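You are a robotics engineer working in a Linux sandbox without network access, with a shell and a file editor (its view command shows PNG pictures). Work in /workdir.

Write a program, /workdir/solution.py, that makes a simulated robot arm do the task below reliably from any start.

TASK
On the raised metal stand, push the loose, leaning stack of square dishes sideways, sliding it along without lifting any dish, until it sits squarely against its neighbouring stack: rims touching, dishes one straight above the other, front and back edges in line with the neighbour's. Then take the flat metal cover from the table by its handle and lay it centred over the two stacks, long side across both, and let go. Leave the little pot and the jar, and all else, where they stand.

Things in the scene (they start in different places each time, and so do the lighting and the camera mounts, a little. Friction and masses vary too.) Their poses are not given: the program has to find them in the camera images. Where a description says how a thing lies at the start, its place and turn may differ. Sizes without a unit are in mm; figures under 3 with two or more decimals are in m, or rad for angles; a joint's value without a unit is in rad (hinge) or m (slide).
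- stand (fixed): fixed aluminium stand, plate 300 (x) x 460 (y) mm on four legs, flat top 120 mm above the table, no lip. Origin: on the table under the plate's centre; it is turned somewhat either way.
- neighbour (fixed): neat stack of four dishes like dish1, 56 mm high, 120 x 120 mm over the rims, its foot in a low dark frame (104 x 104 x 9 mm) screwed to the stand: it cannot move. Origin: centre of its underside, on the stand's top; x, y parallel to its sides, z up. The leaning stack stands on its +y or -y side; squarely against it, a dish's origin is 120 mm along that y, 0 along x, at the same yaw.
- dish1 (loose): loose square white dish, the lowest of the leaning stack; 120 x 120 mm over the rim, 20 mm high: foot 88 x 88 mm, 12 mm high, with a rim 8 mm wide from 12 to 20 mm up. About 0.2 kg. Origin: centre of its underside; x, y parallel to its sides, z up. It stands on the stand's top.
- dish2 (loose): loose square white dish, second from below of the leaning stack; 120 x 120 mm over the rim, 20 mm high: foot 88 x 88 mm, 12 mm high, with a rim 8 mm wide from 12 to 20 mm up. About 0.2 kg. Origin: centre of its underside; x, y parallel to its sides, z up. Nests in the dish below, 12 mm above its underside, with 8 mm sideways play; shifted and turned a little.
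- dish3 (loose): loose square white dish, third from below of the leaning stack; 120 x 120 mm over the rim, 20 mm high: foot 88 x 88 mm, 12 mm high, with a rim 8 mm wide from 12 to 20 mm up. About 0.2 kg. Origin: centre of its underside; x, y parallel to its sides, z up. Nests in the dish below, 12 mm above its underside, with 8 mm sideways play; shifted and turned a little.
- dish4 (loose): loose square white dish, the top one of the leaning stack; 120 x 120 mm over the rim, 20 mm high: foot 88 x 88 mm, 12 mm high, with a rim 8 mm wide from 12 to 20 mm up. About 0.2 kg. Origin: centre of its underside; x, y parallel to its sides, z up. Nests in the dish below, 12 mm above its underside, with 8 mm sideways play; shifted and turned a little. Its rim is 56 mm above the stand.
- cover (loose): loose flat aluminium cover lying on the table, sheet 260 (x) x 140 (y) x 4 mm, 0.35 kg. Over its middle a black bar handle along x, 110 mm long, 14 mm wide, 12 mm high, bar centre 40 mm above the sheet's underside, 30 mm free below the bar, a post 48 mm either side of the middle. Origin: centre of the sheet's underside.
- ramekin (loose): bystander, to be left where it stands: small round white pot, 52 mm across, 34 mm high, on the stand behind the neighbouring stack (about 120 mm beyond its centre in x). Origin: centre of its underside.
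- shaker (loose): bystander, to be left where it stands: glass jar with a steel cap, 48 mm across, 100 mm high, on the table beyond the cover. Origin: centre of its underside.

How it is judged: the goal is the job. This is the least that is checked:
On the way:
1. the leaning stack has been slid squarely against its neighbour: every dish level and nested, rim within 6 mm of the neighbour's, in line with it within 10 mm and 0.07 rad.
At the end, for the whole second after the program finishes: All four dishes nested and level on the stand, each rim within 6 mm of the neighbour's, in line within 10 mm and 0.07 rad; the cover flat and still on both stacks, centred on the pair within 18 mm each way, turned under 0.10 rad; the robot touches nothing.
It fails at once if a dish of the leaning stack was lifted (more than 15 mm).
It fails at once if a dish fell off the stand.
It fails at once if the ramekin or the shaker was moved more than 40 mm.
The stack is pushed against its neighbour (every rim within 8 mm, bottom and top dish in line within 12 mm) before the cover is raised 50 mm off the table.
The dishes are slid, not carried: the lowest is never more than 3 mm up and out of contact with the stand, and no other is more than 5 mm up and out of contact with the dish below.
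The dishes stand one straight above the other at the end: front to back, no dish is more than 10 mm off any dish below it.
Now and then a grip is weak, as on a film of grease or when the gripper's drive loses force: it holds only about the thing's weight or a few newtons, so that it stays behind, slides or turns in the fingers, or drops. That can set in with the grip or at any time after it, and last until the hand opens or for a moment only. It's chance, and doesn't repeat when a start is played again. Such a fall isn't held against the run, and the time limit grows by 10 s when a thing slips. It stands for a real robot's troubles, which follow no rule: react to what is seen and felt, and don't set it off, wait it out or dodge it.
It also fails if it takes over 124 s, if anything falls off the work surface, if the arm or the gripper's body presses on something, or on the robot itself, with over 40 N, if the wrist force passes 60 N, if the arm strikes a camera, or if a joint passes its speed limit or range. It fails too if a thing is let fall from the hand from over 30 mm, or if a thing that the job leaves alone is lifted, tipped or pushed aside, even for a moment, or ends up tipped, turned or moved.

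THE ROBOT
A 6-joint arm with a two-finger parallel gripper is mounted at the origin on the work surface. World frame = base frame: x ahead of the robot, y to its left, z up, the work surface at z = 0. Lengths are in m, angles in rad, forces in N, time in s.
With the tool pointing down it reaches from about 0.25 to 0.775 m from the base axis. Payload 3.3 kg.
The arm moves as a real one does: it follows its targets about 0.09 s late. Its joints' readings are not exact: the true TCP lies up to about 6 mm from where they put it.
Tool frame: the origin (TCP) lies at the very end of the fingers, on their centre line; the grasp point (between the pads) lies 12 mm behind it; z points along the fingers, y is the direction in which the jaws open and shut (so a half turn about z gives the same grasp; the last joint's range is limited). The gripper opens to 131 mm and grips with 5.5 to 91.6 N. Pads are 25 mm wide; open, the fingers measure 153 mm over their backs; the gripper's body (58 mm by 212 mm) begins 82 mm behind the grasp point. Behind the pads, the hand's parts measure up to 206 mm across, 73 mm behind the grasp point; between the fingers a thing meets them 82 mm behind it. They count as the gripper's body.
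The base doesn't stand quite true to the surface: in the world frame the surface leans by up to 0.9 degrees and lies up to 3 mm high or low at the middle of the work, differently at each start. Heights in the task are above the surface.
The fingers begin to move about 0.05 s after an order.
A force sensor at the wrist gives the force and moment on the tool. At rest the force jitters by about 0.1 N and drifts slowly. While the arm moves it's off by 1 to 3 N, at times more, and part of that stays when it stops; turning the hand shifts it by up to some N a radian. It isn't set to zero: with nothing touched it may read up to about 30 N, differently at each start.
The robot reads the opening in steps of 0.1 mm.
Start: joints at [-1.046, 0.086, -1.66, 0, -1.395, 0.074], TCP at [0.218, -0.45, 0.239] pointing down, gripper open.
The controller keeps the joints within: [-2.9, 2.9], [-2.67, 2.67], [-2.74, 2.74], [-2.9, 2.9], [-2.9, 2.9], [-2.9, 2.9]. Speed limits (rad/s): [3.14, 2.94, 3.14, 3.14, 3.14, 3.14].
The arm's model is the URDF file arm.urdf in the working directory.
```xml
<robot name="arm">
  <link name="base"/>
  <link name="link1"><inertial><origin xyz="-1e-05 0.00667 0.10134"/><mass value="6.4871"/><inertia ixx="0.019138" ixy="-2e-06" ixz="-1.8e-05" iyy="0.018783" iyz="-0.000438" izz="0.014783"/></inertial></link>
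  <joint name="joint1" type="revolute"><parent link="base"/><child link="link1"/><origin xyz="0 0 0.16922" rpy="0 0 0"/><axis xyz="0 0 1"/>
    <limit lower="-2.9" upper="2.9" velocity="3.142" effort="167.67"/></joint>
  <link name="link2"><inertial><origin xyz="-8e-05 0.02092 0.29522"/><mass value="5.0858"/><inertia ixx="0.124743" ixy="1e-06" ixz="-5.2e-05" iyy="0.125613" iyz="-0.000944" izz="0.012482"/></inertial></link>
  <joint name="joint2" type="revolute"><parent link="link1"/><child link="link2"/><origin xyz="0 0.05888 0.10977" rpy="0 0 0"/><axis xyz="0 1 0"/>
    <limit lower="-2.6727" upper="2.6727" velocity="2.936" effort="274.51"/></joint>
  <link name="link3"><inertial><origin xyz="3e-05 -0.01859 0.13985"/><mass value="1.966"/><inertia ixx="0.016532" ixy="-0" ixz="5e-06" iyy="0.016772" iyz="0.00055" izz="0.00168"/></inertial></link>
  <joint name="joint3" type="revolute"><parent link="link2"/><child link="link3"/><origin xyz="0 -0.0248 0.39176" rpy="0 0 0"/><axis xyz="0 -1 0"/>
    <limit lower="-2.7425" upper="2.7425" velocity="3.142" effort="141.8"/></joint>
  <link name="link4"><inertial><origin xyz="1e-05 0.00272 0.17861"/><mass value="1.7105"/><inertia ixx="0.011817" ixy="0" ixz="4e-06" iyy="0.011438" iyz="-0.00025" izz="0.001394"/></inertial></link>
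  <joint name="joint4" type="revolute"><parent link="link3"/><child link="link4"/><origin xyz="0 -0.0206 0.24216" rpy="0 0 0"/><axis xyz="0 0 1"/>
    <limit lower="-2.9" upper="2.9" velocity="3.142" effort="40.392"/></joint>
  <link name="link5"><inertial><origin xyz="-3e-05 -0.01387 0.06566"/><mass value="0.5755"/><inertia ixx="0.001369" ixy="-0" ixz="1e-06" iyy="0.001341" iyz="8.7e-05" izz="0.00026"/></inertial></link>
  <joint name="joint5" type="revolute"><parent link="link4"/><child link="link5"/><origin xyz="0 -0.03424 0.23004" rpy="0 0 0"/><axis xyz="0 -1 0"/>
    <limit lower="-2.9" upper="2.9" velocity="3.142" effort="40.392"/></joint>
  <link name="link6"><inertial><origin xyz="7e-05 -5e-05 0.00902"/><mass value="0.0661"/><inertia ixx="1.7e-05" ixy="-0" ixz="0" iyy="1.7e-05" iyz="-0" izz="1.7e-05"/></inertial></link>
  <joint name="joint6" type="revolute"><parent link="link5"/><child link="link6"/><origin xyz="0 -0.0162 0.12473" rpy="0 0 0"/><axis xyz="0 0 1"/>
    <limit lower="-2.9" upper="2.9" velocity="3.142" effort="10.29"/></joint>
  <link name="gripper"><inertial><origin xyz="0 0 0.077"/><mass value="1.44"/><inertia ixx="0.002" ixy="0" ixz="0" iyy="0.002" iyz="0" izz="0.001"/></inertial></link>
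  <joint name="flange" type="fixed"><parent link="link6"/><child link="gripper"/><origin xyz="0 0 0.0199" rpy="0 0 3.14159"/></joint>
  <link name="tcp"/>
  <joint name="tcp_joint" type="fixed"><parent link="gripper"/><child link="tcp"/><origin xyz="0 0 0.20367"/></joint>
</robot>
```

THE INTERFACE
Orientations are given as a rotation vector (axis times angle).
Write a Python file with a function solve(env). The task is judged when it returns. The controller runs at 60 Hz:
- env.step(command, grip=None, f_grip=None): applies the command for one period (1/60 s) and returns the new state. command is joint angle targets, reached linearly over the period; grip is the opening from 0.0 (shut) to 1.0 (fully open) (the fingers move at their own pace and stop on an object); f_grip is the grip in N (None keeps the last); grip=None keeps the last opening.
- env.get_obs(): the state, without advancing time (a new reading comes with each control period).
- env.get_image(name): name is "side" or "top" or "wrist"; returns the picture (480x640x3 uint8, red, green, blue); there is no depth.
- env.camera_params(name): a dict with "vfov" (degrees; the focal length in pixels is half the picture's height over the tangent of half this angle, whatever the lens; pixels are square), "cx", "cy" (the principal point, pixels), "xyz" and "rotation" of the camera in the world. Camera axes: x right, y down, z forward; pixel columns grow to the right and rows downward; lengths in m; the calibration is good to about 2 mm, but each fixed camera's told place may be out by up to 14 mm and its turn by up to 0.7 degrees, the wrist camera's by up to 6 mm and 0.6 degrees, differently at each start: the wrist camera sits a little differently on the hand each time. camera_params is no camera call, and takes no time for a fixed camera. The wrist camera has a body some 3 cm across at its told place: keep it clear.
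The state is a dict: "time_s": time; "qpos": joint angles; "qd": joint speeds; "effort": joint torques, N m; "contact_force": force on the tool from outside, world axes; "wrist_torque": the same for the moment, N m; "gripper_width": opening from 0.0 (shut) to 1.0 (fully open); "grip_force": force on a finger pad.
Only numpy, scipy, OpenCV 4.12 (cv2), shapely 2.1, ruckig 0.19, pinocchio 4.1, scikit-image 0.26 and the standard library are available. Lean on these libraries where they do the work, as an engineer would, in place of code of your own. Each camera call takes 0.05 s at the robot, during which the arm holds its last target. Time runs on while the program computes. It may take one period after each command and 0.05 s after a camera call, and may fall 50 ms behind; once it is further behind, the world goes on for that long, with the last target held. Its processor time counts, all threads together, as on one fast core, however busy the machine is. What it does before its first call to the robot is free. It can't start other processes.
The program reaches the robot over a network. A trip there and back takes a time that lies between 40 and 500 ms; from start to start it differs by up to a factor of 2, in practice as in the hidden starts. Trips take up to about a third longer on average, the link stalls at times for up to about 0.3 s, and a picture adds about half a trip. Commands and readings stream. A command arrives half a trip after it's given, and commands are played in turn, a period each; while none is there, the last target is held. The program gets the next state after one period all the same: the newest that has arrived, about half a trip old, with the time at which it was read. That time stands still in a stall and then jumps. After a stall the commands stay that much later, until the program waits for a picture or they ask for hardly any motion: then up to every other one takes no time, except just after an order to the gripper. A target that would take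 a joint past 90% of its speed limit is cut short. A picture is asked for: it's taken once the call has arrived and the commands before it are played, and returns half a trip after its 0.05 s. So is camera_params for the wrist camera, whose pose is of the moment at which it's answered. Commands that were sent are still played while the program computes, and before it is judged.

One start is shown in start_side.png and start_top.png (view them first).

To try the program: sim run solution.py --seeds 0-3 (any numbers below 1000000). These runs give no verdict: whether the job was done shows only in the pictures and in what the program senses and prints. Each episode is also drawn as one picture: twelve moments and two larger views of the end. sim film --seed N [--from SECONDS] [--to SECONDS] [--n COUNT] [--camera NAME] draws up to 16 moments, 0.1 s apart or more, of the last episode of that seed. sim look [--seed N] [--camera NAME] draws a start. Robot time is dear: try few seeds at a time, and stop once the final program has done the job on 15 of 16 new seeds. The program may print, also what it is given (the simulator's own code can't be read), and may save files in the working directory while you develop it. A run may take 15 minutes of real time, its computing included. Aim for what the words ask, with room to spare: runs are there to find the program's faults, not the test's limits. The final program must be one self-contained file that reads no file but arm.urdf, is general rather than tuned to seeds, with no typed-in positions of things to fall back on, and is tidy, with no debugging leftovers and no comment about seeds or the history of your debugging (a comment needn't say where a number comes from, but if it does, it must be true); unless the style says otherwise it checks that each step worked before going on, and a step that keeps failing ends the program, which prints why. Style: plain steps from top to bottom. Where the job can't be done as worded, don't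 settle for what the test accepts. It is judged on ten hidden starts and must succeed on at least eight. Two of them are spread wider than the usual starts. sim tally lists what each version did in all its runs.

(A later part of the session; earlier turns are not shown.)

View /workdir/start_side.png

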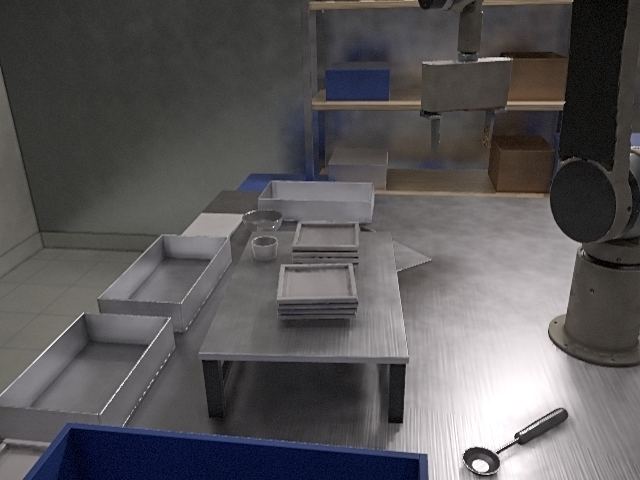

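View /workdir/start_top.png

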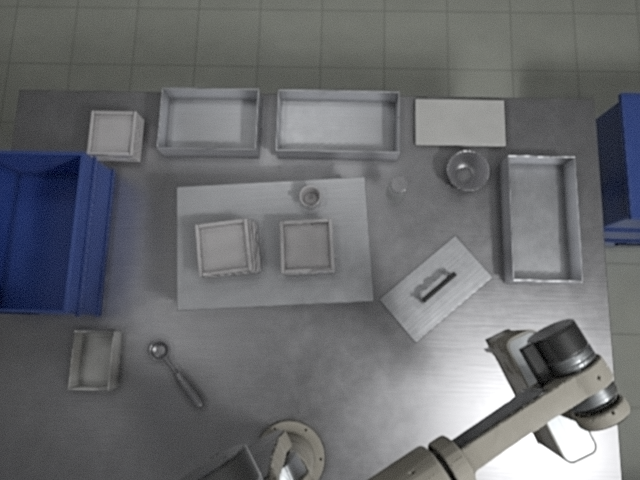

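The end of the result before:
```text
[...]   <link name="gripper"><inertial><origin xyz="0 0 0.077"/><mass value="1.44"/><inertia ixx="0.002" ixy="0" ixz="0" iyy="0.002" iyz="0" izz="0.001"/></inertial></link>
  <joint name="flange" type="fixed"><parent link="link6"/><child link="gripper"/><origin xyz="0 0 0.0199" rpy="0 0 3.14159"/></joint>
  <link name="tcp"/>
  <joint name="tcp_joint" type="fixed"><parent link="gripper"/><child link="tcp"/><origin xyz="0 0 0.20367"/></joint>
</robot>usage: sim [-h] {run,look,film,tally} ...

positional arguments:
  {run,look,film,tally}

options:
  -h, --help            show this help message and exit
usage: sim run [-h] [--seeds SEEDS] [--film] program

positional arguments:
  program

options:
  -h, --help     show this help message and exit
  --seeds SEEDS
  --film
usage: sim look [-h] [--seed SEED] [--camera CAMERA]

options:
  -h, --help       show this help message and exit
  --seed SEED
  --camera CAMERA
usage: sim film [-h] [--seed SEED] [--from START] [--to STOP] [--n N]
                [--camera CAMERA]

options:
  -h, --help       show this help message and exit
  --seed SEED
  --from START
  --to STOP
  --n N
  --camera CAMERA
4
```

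```bash
cd /workdir; for s in 0 1 2 3 4 5; do sim look --seed $s --camera top; done; sim look --seed 0 --camera wrist;  sim look --seed 1; ls pics; python3 -c "import cv2,sys;print(cv2.__version__,sys.version)"; python3 -c "import matplotlib"; python3 -c "import mujoco"
```

```text
picture: /workdir/pics/look_1.png
picture: /workdir/pics/look_2.png
picture: /workdir/pics/look_3.png
picture: /workdir/pics/look_4.png
picture: /workdir/pics/look_5.png
picture: /workdir/pics/look_6.png
picture: /workdir/pics/look_7.png
picture: /workdir/pics/look_8.png
look_1.png
look_2.png
look_3.png
look_4.png
look_5.png
look_6.png
look_7.png
look_8.png
4.12.0 3.13.15 (main, Aug  5 2026, 12:25:43) [GCC 15.3.0]
Traceback (most recent call last):
  File "<string>", line 1, in <module>
    import matplotlib
ModuleNotFoundError: No module named 'matplotlib'
```

```bash
cd /workdir; python3 -c "
import cv2,numpy as np
I=[cv2.imread(f'pics/look_{i}.png') for i in range(1,9)]
print([i.shape for i in I])
cv2.imwrite('m.png',np.vstack([np.hstack(I[0:3]),np.hstack(I[3:6])]))"
```

View /workdir/m.png

View /workdir/pics/look_7.png

View /workdir/pics/look_8.png

```text
[(480, 640, 3), (480, 640, 3), (480, 640, 3), (480, 640, 3), (480, 640, 3), (480, 640, 3), (480, 640, 3), (480, 640, 3)]
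```

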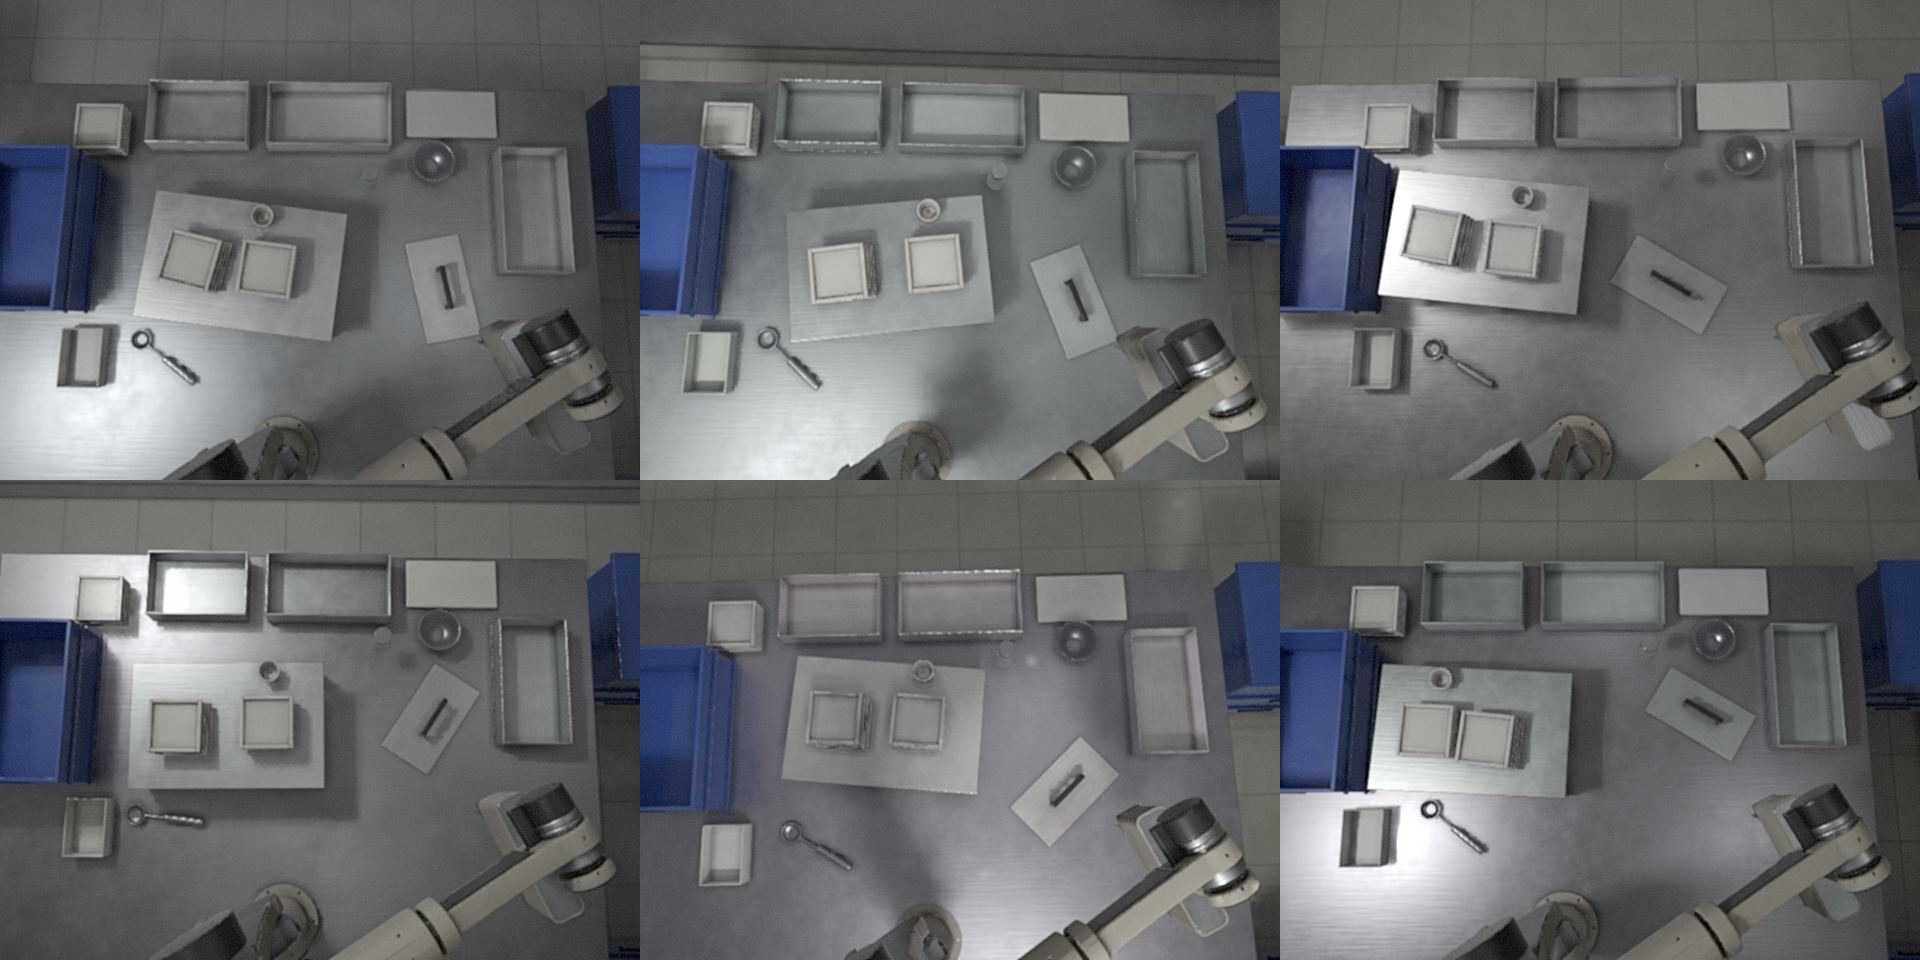

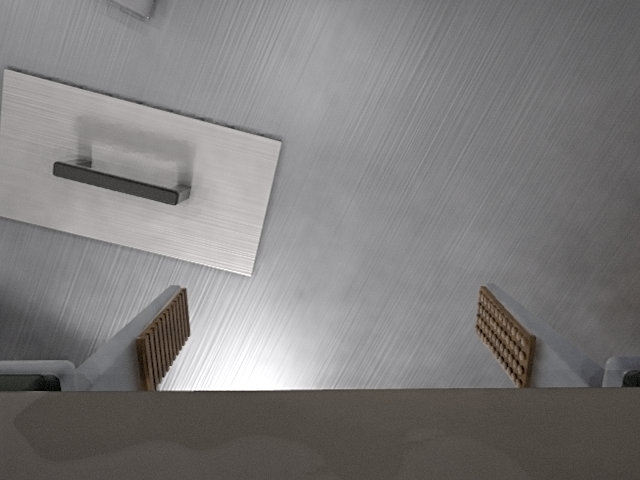

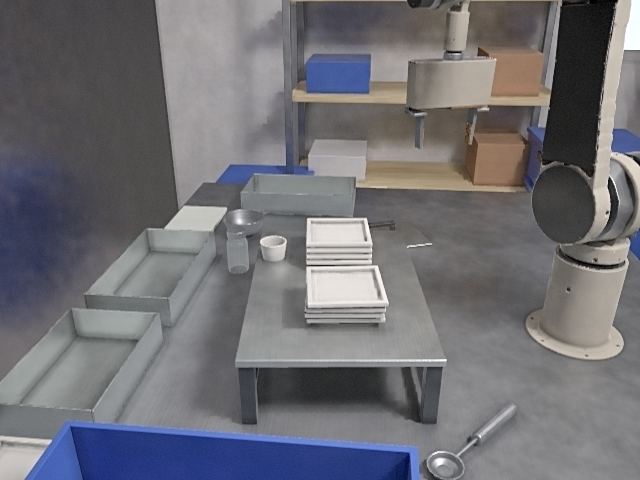

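```bash
cd /workdir; mkdir -p dev data; cat > dev/p0.py <<'E'
import numpy as np, time, pickle, cv2
def solve(env):
    o=env.get_obs(); print(o)
    D={}
    for n in ['top','side','wrist']:
        t=env.get_obs()['time_s']
        D[n]=(env.get_image(n),env.camera_params(n)); print(n,D[n][1], env.get_obs()['time_s']-t)
    D['obs']=o
    q=np.array(o['qpos']); 
    for i in range(10): o=env.step(q)
    t0=o['time_s']
    for i in range(50):
        o=env.step(q+np.array([0,0,0,0,0,0.01])); print(i,round(o['time_s']-t0,3),round(o['qpos'][5]-q[5],4),end=' | ')
    pickle.dump(D,open('data/p0.pkl','wb'))
E
sim run dev/p0.py --seeds 0
```

```text
seed 0: ran (3.78 s)
  peaks (forces smoothed over 0.04 s; joint_speed as a share of its limit): {'wrist_N': 0.04, 'joint_speed': 0.04}
  printed:
    {'time_s': 0.0, 'qpos': array([-1.04600578e+00,  8.64851880e-02, -1.66077401e+00,  1.15798222e-04,
           -1.39520522e+00,  7.39780980e-02]), 'qd': array([ 0.00056355, -0.0002027 , -0.00133709, -0.00029054, -0.00031874,
           -0.00052996]), 'effort': array([-1.10955280e-01, -2.80933465e+01,  2.31101698e+01, -9.72013897e-01,
            3.47804905e-02,  2.71356520e-03]), 'contact_force': array([ 2.14290697,  4.09234149, -6.85299243]), 'wrist_torque': array([ 0.1282476 , -0.00747593,  0.03613435]), 'grip_force': 0.0, 'gripper_width': 1.0002591858515018}
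    top {'vfov': 52.3843705758043, 'cx': 319.38259654680735, 'cy': 236.17455155041367, 'xyz': array([ 0.33074823, -0.0938768 ,  1.25945131]), 'rotation': array([-2.13771057,  2.1279883 , -0.16366311])} 0.2583
    side {'vfov': 45.78295030400423, 'cx': 313.4329985251991, 'cy': 243.08829622635207, 'xyz': array([0.37250413, 0.94627477, 0.6148714 ]), 'rotation': array([-0.18250041,  2.5983895 , -1.61987047])} 0.35
    wrist {'vfov': 58.44351464196656, 'cx': 323.9109306255503, 'cy': 238.7348843094715, 'xyz': array([ 0.25286937, -0.51977577,  0.42217954]), 'rotation': array([ 0.682723  , -2.98140353, -0.39735844])} 0.6417
    0 0.017 0.0 | 1 0.033 0.0 | 2 0.05 0.0 | 3 0.1 0.0 | 4 0.117 0.0 | 5 0.133 0.0 | 6 0.133 0.0 | 7 0.133 0.0 | 8 0.15 0.0 | 9 0.167 0.0 | 10 0.183 0.0 | 11 0.2 0.0 | 12 0.217 0.0 | 13 0.233 0.0 | 14 0.25 0.0 | 15 0.267 0.0003 | 16 0.3 0.0041 | 17 0.317 0.0056 | 18 0.333 0.0067 | 19 0.35 0.0075 | 20 0.383 0.0086 | 21 0.4 0.0089 | 22 0.417 0.0091 | 23 0.433 0.0093 | 24 0.45 0.0094 | 25 0.467 0.0095 | 26 0.483 0.0095 | 27 0.5 0.0096 | 28 0.5 0.0096 | 29 0.5 0.0096 | 30 0.517 0.0096 | 31 0.533 0.0097 | 32 0.55 0.0097 | 33 0.567 0.0097 | 34 0.6 0.0098 | 35 0.617 0.0098 | 36 0.633 0.0098 | 37 0.658 0.0099 | 38 0.675 0.0099 | 39 0.692 0.0099 | 40 0.708 0.0099 | 41 0.725 0.0099 | 42 0.733 0.0099 | 43 0.75 0.0099 | 44 0.767 0.0099 | 45 0.783 0.0099 | 46 0.817 0.0099 | 47 0.833 0.0099 | 48 0.85 0.0099 | 49 0.867 0.0099 | 
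seed 0 drawn, picture: /workdir/pics/film_1_0.png
1 run
```

```bash
cd /workdir; cat > dev/a.py <<'E'
import pickle,numpy as np,pinocchio as pin
from scipy.spatial.transform import Rotation as Rot
np.set_printoptions(precision=4,suppress=True)
D=pickle.load(open('data/p0.pkl','rb'))
m=pin.buildModelFromUrdf('arm.urdf');d=m.createData();f=m.getFrameId('tcp')
pin.framesForwardKinematics(m,d,D['obs']['qpos']);T=d.oMf[f];print(T)
c=D['wrist'][1];R=Rot.from_rotvec(c['rotation']).as_matrix()
print(T.rotation.T@R, T.rotation.T@(c['xyz']-T.translation))
c=D['top'][1];R=Rot.from_rotvec(c['rotation']).as_matrix();F=240/np.tan(np.radians(c['vfov'])/2)
for u,v,z in [(240,265,.12),(267,268,.176),(192,260,.176),(447,287,.046),(262,214,.154),(370,176,.1),(100,150,.2),(100,300,.2),(157,191,.12),(347,213,.12),(333,339,.12),(134,315,.12),(100,128,.07)]:
    r=R@[(u-c['cx'])/F,(v-c['cy'])/F,1];print(u,v,c['xyz']+r*(z-c['xyz'][2])/r[2])
import cv2
cv2.imwrite('m.png',cv2.resize(D['wrist'][0][260:420,:,::-1],None,fx=3,fy=3,interpolation=cv2.INTER_CUBIC))
E
python3 dev/a.py
```

View /workdir/m.png

View /workdir/pics/film_1_0.png

```text
  R =
    0.435681    -0.900101 -0.000338108
   -0.900101    -0.435681  0.000811578
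 -0.00087781 -4.92575e-05           -1
  p =  0.217763 -0.449829  0.238086

[[-0.0008 -0.9654 -0.2607]
 [ 1.     -0.0003 -0.0017]
 [ 0.0016 -0.2607  0.9654]] [ 0.0781 -0.0011 -0.1842]
240 265 [0.4477 0.1028 0.12  ]
267 268 [0.4356 0.0326 0.176 ]
192 260 [0.4528 0.201  0.176 ]
447 287 [ 0.403  -0.3987  0.046 ]
262 214 [0.563  0.0496 0.154 ]
370 176 [ 0.6705 -0.2065  0.1   ]
100 150 [0.7006 0.4162 0.2   ]
100 300 [0.3623 0.3897 0.2   ]
157 191 [0.6258 0.3087 0.12  ]
347 213 [ 0.5732 -0.1487  0.12  ]
333 339 [ 0.2788 -0.1156  0.12  ]
134 315 [0.3306 0.3446 0.12  ]
100 128 [0.8051 0.4834 0.07  ]
```

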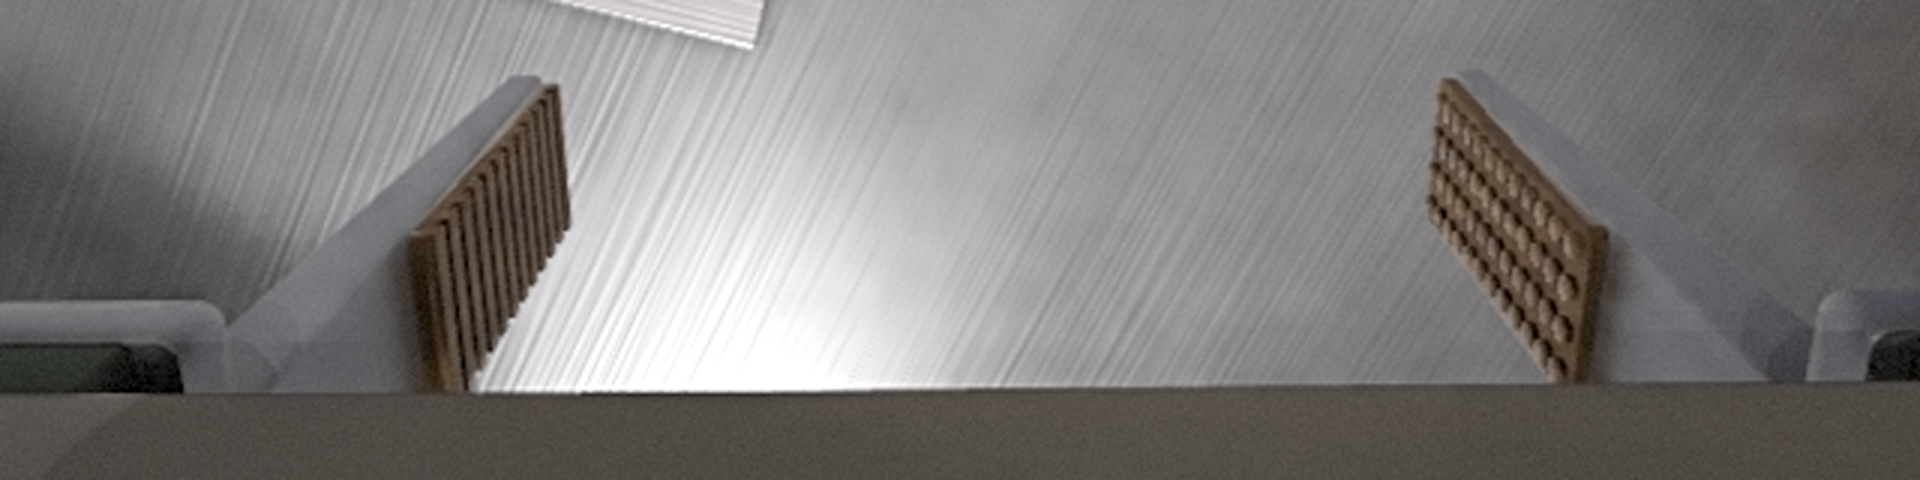

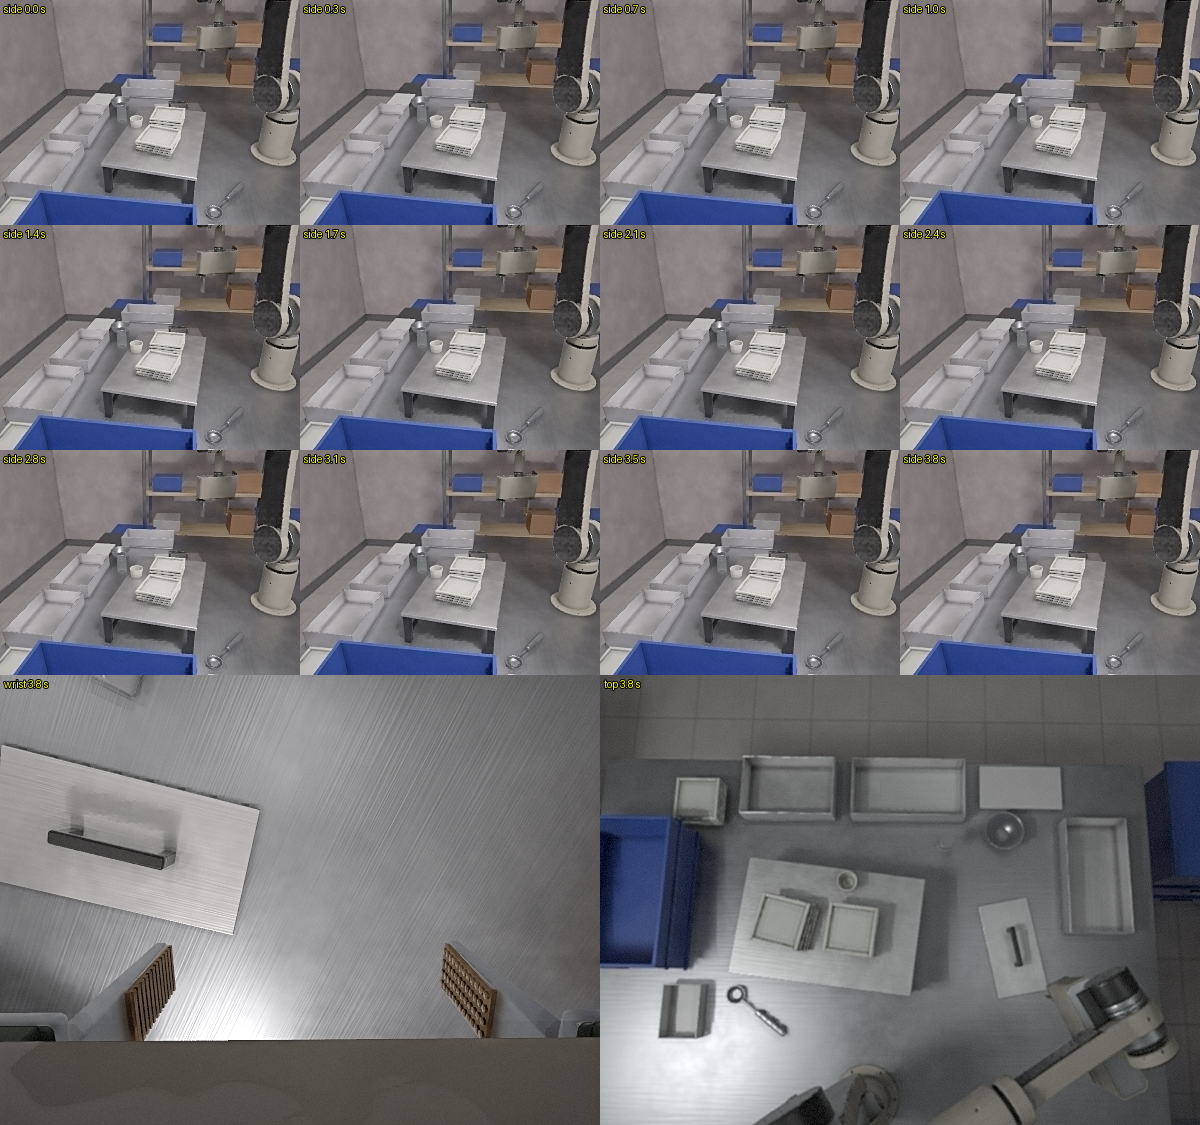

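```bash
cd /workdir; cat > dev/p1.py <<'E'
import numpy as np, time, pickle, cv2, pinocchio as pin, os
from scipy.spatial.transform import Rotation as Rot
M=pin.buildModelFromUrdf('arm.urdf');Dt=M.createData();F=M.getFrameId('tcp')
def fk(q):
    pin.framesForwardKinematics(M,Dt,np.asarray(q));return Dt.oMf[F].copy()
def ik(p,q):
    c,s=np.cos(p[3]),np.sin(p[3]);R=np.array([[c,s,0],[s,-c,0],[0,0,-1.]])
    for i in range(10):
        T=fk(q);e=np.r_[p[:3]-T.translation,pin.log3(R@T.rotation.T)]
        if abs(e).max()<1e-6:break
        q=q+np.linalg.solve(pin.computeFrameJacobian(M,Dt,q,F,pin.LOCAL_WORLD_ALIGNED),e)
    return q
def solve(env):
    o=env.get_obs();q=np.array(o['qpos']);T=fk(q);p=np.r_[T.translation,np.arctan2(T.rotation[1,0],T.rotation[0,0])]
    D={'views':[]}
    for n in ['top','side']: D[n]=(env.get_image(n),env.camera_params(n))
    def go(t):
        nonlocal p,q,o
        t=np.array(t,float);dur=max(np.linalg.norm(t[:3]-p[:3])/0.3,abs(t[3]-p[3])/1.1,0.6);n=int(dur*60)
        for i in range(1,n+1):
            s=i/n;s=s**3*(10-15*s+6*s*s);q=ik(p+(t-p)*s,q);o=env.step(q)
        p=t
        for i in range(20):o=env.step(q)
    def snap():
        im=env.get_image('wrist');c=env.camera_params('wrist');o=env.step(q);D['views'].append((im,c,o,p.copy()))
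    go([.40,-.32,.22,-1.2]);snap()
    go([.40,-.32,.22,0.3]);snap()
    go([.45,.12,.33,-1.57]);snap()
    go([.43,.1,.30,0]);snap()
    D['side2']=env.get_image('side')
    go([.45,.08,.33,1.57]);snap()
    D['side3']=env.get_image('side')
    k='%.4f'%D['top'][1]['vfov'];print(k)
    pickle.dump(D,open('data/v_%s.pkl'%k,'wb'))
E
sim run dev/p1.py --seeds 0-5
```

```text
seed 0: ran (14.07 s)
  peaks (forces smoothed over 0.04 s; joint_speed as a share of its limit): {'wrist_N': 3.49, 'joint_speed': 0.9}
  printed:
    52.3844
seed 1: ran (14.17 s)
  peaks (forces smoothed over 0.04 s; joint_speed as a share of its limit): {'wrist_N': 3.65, 'joint_speed': 0.9}
  printed:
    52.3844
seed 2: ran (14.34 s)
  peaks (forces smoothed over 0.04 s; joint_speed as a share of its limit): {'wrist_N': 3.5, 'joint_speed': 0.9}
  printed:
    52.3844
seed 3: ran (14.8 s)
  peaks (forces smoothed over 0.04 s; joint_speed as a share of its limit): {'wrist_N': 3.48, 'joint_speed': 0.9}
  printed:
    52.3844
seed 4: ran (14.35 s)
  peaks (forces smoothed over 0.04 s; joint_speed as a share of its limit): {'wrist_N': 4.12, 'joint_speed': 0.9}
  printed:
    52.3844
seed 5: ran (15.38 s)
  peaks (forces smoothed over 0.04 s; joint_speed as a share of its limit): {'wrist_N': 3.5, 'joint_speed': 0.9}
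  printed:
    52.3844
seed 0 drawn, picture: /workdir/pics/film_7_0.png
seed 1 drawn, picture: /workdir/pics/film_7_1.png
seed 2 drawn, picture: /workdir/pics/film_7_2.png
seed 3 drawn, picture: /workdir/pics/film_7_3.png
seed 4 drawn, picture: /workdir/pics/film_7_4.png
seed 5 drawn, picture: /workdir/pics/film_7_5.png
6 run
```

```bash
cd /workdir; ls data; python3 -c "
import cv2,numpy as np,pickle
D=pickle.load(open('data/v_52.3844.pkl','rb'))
I=[v[0] for v in D['views']]+[D['side2']]
cv2.imwrite('m.png',np.vstack([np.hstack(I[0:3]),np.hstack(I[3:6])])[:,:,::-1])
cv2.imwrite('m2.png',cv2.resize(np.hstack([D['side2'][:240,200:440],D['side3'][:240,200:440]])[:,:,::-1],None,fx=4,fy=4,interpolation=cv2.INTER_CUBIC))"
```

View /workdir/m.png

View /workdir/m2.png

```text
p0.pkl
v_52.3844.pkl
```

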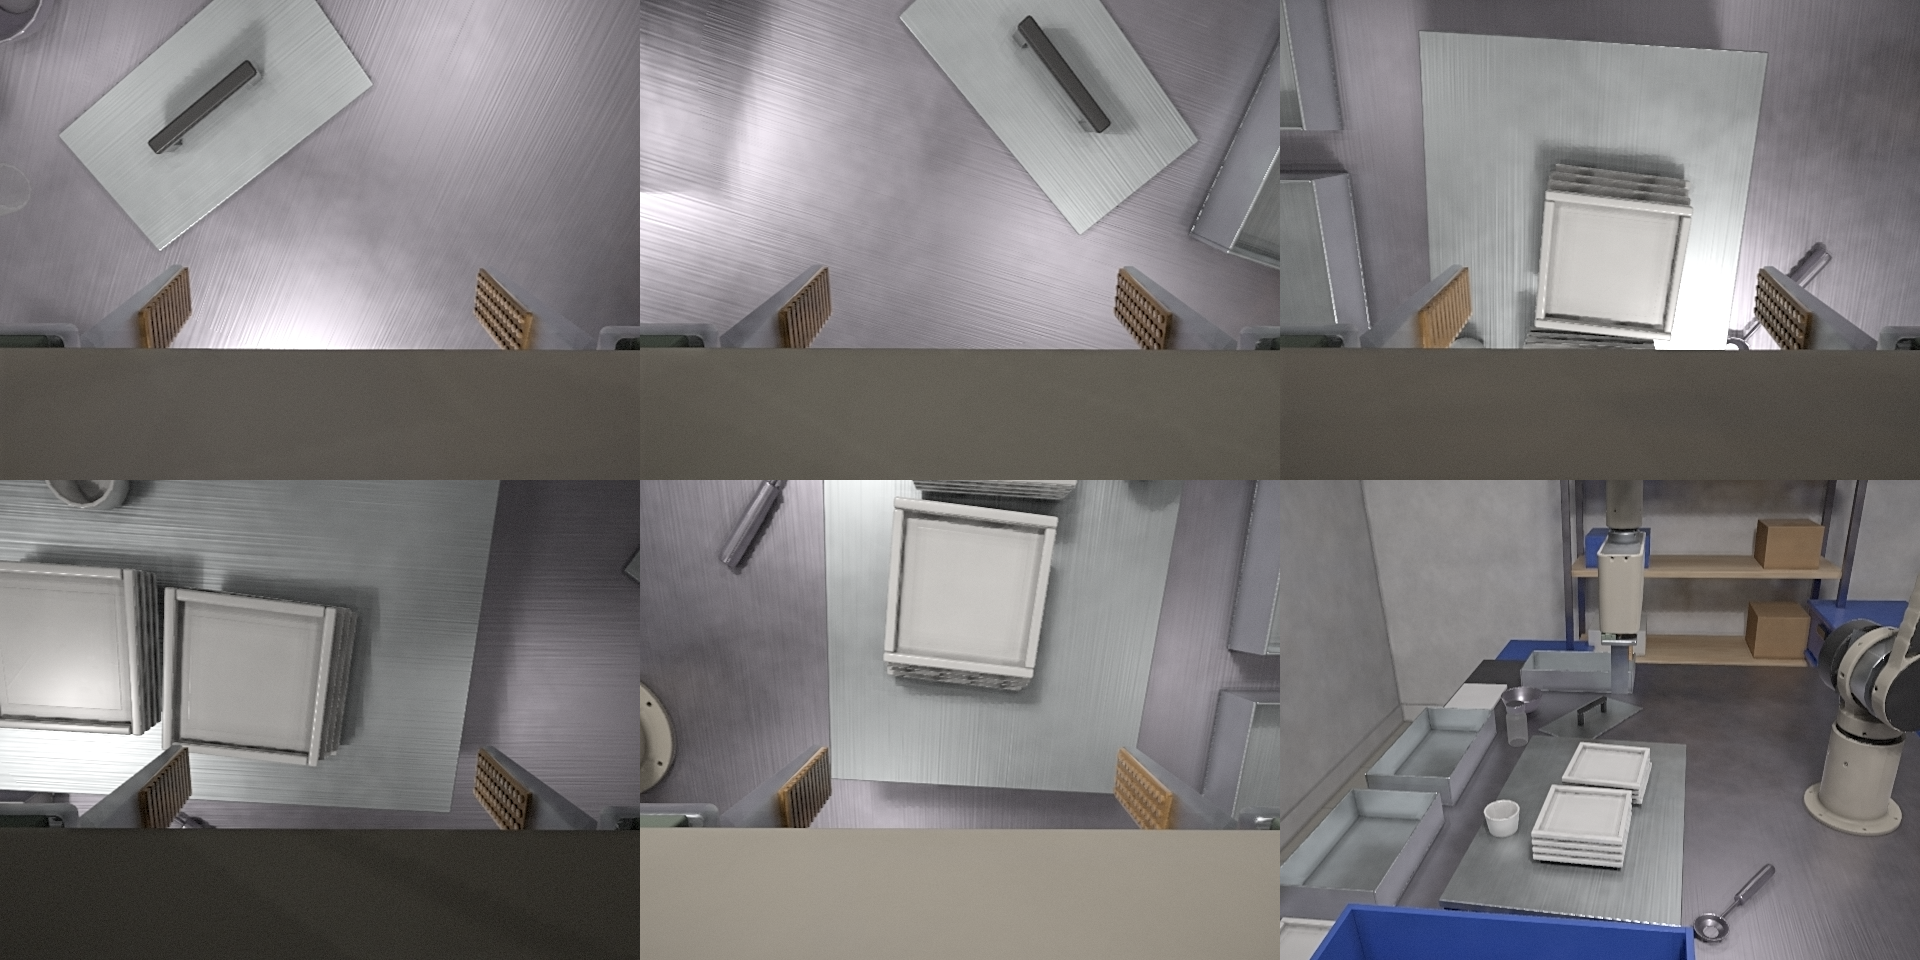

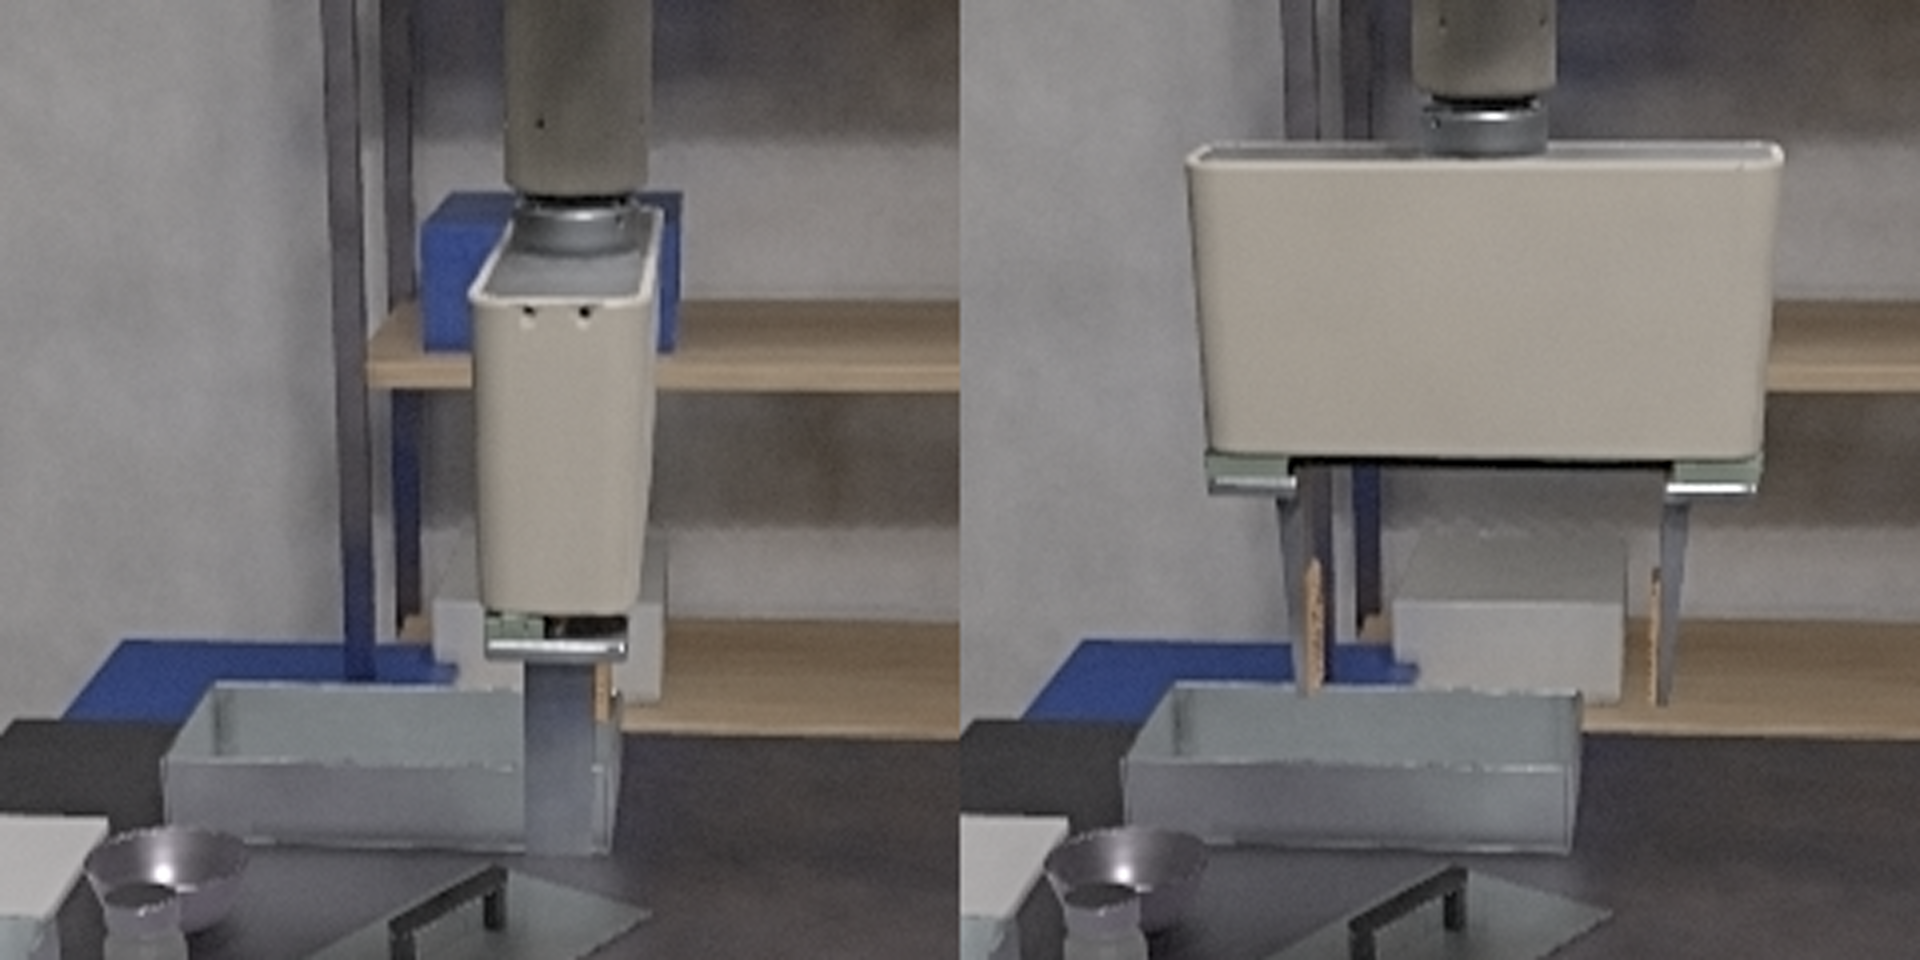

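```bash
cd /workdir; for s in 6 7 8 9 10 11 12 13 14 15 16 17; do sim look --seed $s --camera top; done | tail -1; cat > dev/vis.py <<'E'
import numpy as np, cv2
from scipy.spatial.transform import Rotation
def rot2(a):
    return np.array([[np.cos(a), -np.sin(a)], [np.sin(a), np.cos(a)]])
class View:
    def __init__(s, image, c):
        s.image=image
        s.light=np.log(cv2.cvtColor(image, cv2.COLOR_RGB2GRAY).astype(np.float32)+20)
        f=image.shape[0]/2/np.tan(np.radians(c['vfov'])/2)
        s.K=np.array([[f,0,c['cx']],[0,f,c['cy']],[0,0,1]])
        s.R=Rotation.from_rotvec(c['rotation']).as_matrix(); s.t=np.array(c['xyz'])
    def project(s,P):
        p=(P-s.t)@s.R@s.K.T
        return p[...,:2]/p[...,2:]
    def plan(s,centre,yaw,z,n,res):
        A=np.zeros((3,3)); A[:2,:2]=rot2(yaw)*res
        A[:,2]=np.r_[centre-A[:2,:2]@[n,n],z]-s.t
        return cv2.warpPerspective(s.light,s.K@s.R.T@A,(2*n+1,2*n+1),flags=cv2.INTER_LINEAR|cv2.WARP_INVERSE_MAP,borderMode=cv2.BORDER_REPLICATE)
def shifted(a,dx,dy):
    return cv2.warpAffine(a,np.array([[1,0,dx],[0,1,dy]],float),a.shape[::-1],flags=cv2.INTER_LINEAR|cv2.WARP_INVERSE_MAP)
def search(view,shape,centre,radius,yaws,res,allowed=None):
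    """shape: list of (lx,ly,z,polarity,cap)"""
    n=int((radius+max(max(r[:2]) for r in shape)/2)/res)+3
    g=np.arange(-n,n+1)*res; grid=np.stack(np.meshgrid(g,g),-1)
    inside=np.hypot(grid[...,0],grid[...,1])<=radius
    best=(-1,None)
    for yaw in yaws:
        total=0
        for lx,ly,z,pol,cap in shape:
            im=view.plan(centre,yaw,z,n,res)
            for ax,(off,length) in enumerate(((lx,ly),(ly,lx))):
                d=cv2.Sobel(im,cv2.CV_32F,1-ax,ax,scale=.25)
                k=int(length/res*.9)|1
                ks=(lambda k:(1,k) if ax==0 else (k,1))
                d=cv2.blur(d,ks(min(k,7)))
                for sg in (-1,1):
                    e=np.abs(d) if pol==0 else np.maximum(-sg*pol*d,0)
                    e=cv2.blur(e/(e+cap),ks(k))
                    total=total+shifted(e,sg*off/2/res*(1-ax),sg*off/2/res*ax)
        total=np.where(inside,total,0)/(4*len(shape))
        i=np.unravel_index(total.argmax(),total.shape)
        if total[i]>best[0]: best=(total[i],np.r_[centre+rot2(yaw)@grid[i],yaw])
    return best
STAND=[(.3,.46,.12,0,.06)]
DISH=[(.12,.12,.176,1,.1),(.104,.104,.176,-1,.05)]
COVER=[(.26,.14,.004,0,.06),(.11,.014,.046,-1,.3)]
def draw(im,view,shape,p,col,S=1):
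    for lx,ly,z,*_ in shape:
        c=np.array([[1,1],[1,-1],[-1,-1],[-1,1]])*[lx/2,ly/2]@rot2(p[2]).T+p[:2]
        u=view.project(np.c_[c,[z]*4]);cv2.polylines(im,[np.round(((u+.5)*S-.5)*16).astype(np.int32)],True,col,1,cv2.LINE_AA,4)
def coarse(v):
    s,st=search(v,STAND,np.array([.47,.05]),.3,np.arange(-.5,.5,.025),.004)
    out=[(s,st)]
    for sg in(-1,1):
        out.append(search(v,DISH,st[:2]+rot2(st[2])@[0,sg*.1],.075,st[2]+np.arange(-.35,.35,.035),.002))
    out.append(search(v,COVER,np.array([.45,-.15]),.4,np.arange(0,np.pi,.04),.004))
    return out
E
cat > dev/t1.py <<'E'
import sys,pickle,time;sys.path.insert(0,'dev')
from vis import *
np.set_printoptions(precision=3,suppress=True)
c=pickle.load(open('data/p0.pkl','rb'))['top'][1]
I=[]
for i in list(range(1,7))+list(range(9,21)):
    im=cv2.imread(f'pics/look_{i}.png');v=View(im[:,:,::-1].copy(),c);t=time.process_time();o=coarse(v)
    st=o[0][1]
    print(i,round(time.process_time()-t,2),[round(float(a[0]),2) for a in o],st,[np.r_[rot2(-st[2])@(a[1][:2]-st[:2]),a[1][2]-st[2]] for a in o[1:3]],o[3][1])
    for (s,p),sh in zip(o,[STAND,DISH,DISH,COVER]):draw(im,v,sh,p,(0,0,255))
    I.append(im[140:400,80:560])
I+=[I[0]*0]*2
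cv2.imwrite('m.png',np.vstack([np.hstack(I[k:k+4]) for k in range(0,20,4)]))
E
python3 dev/t1.py
```

View /workdir/m.png

```text
picture: /workdir/pics/look_20.png
1 0.56 [0.81, 0.68, 0.59, 0.68] [ 0.452  0.101 -0.125] [array([-0.01 , -0.066,  0.   ]), array([-0.013,  0.107, -0.105])] [ 0.402 -0.396  0.2  ]
2 0.47 [0.58, 0.68, 0.52, 0.69] [0.447 0.08  0.1  ] [array([-0.01 , -0.106,  0.   ]), array([-0.012,  0.11 ,  0.035])] [ 0.371 -0.372  0.36 ]
3 0.47 [0.81, 0.56, 0.47, 0.66] [ 0.508  0.187 -0.1  ] [array([-0.019, -0.075,  0.035]), array([-0.019,  0.111, -0.07 ])] [ 0.414 -0.259  1.04 ]
4 0.46 [0.73, 0.64, 0.59, 0.63] [0.496 0.135 0.025] [array([-0.002, -0.098,  0.   ]), array([-0.006,  0.108, -0.035])] [ 0.53 -0.37  2.56]
5 0.46 [0.72, 0.63, 0.63, 0.68] [ 0.501  0.092 -0.075] [array([ 0.004, -0.08 ,  0.   ]), array([-0.004,  0.108,  0.035])] [ 0.346 -0.351  2.36 ]
6 0.47 [0.8, 0.72, 0.54, 0.62] [ 0.483  0.222 -0.05 ] [array([-0.024, -0.049, -0.035]), array([-0.012,  0.088,  0.   ])] [ 0.544 -0.344  1.   ]
9 0.47 [0.57, 0.56, 0.54, 0.58] [ 0.427  0.068 -0.05 ] [array([-0.003, -0.086,  0.105]), array([-0.006,  0.094,  0.   ])] [ 0.314 -0.364  2.48 ]
10 0.46 [0.83, 0.57, 0.6, 0.68] [ 0.553  0.036 -0.075] [array([ 0.002, -0.086,  0.   ]), array([-0.007,  0.109, -0.07 ])] [ 0.475 -0.374  1.28 ]
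11 0.47 [0.78, 0.74, 0.69, 0.62] [0.534 0.209 0.05 ] [array([-0.028, -0.07 , -0.07 ]), array([-0.008,  0.09 ,  0.   ])] [ 0.366 -0.342  2.12 ]
12 0.47 [0.76, 0.72, 0.57, 0.64] [0.46  0.166 0.05 ] [array([-0.023, -0.067, -0.105]), array([-0.01 ,  0.094,  0.   ])] [ 0.551 -0.348  0.88 ]
13 0.48 [0.81, 0.72, 0.71, 0.66] [ 0.48   0.166 -0.05 ] [array([-0.01 , -0.062,  0.   ]), array([-0.002,  0.106, -0.07 ])] [ 0.527 -0.233  2.72 ]
14 0.48 [0.59, 0.67, 0.71, 0.51] [ 0.566  0.    -0.1  ] [array([ 0.001, -0.058,  0.035]), array([-0.016,  0.094,  0.   ])] [ 0.406 -0.391  0.72 ]
15 0.48 [0.71, 0.56, 0.56, 0.62] [ 0.524  0.149 -0.1  ] [array([ 0.006, -0.074,  0.   ]), array([-0.01 ,  0.106,  0.   ])] [ 0.493 -0.361  1.96 ]
16 0.47 [0.66, 0.63, 0.45, 0.6] [ 0.523  0.093 -0.025] [array([ 0.004, -0.064,  0.   ]), array([-0.015,  0.109,  0.07 ])] [ 0.443 -0.282  1.08 ]
17 0.46 [0.74, 0.67, 0.64, 0.57] [ 0.51  -0.007  0.075] [array([-0.002, -0.066, -0.105]), array([-0.01 ,  0.092,  0.   ])] [ 0.413 -0.349  0.2  ]
18 0.47 [0.7, 0.64, 0.67, 0.6] [ 0.531  0.118 -0.075] [array([-0.009, -0.051,  0.07 ]), array([-0.01,  0.09,  0.  ])] [ 0.555 -0.296  1.52 ]
19 0.5 [0.68, 0.66, 0.71, 0.58] [ 0.521  0.169 -0.025] [array([-0.028, -0.072,  0.   ]), array([-0.012,  0.11 ,  0.035])] [ 0.505 -0.368  2.16 ]
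20 0.47 [0.81, 0.65, 0.59, 0.63] [ 0.549  0.186 -0.05 ] [array([-0.   , -0.094,  0.035]), array([-0.012,  0.088,  0.   ])] [ 0.457 -0.275  0.52 ]
```

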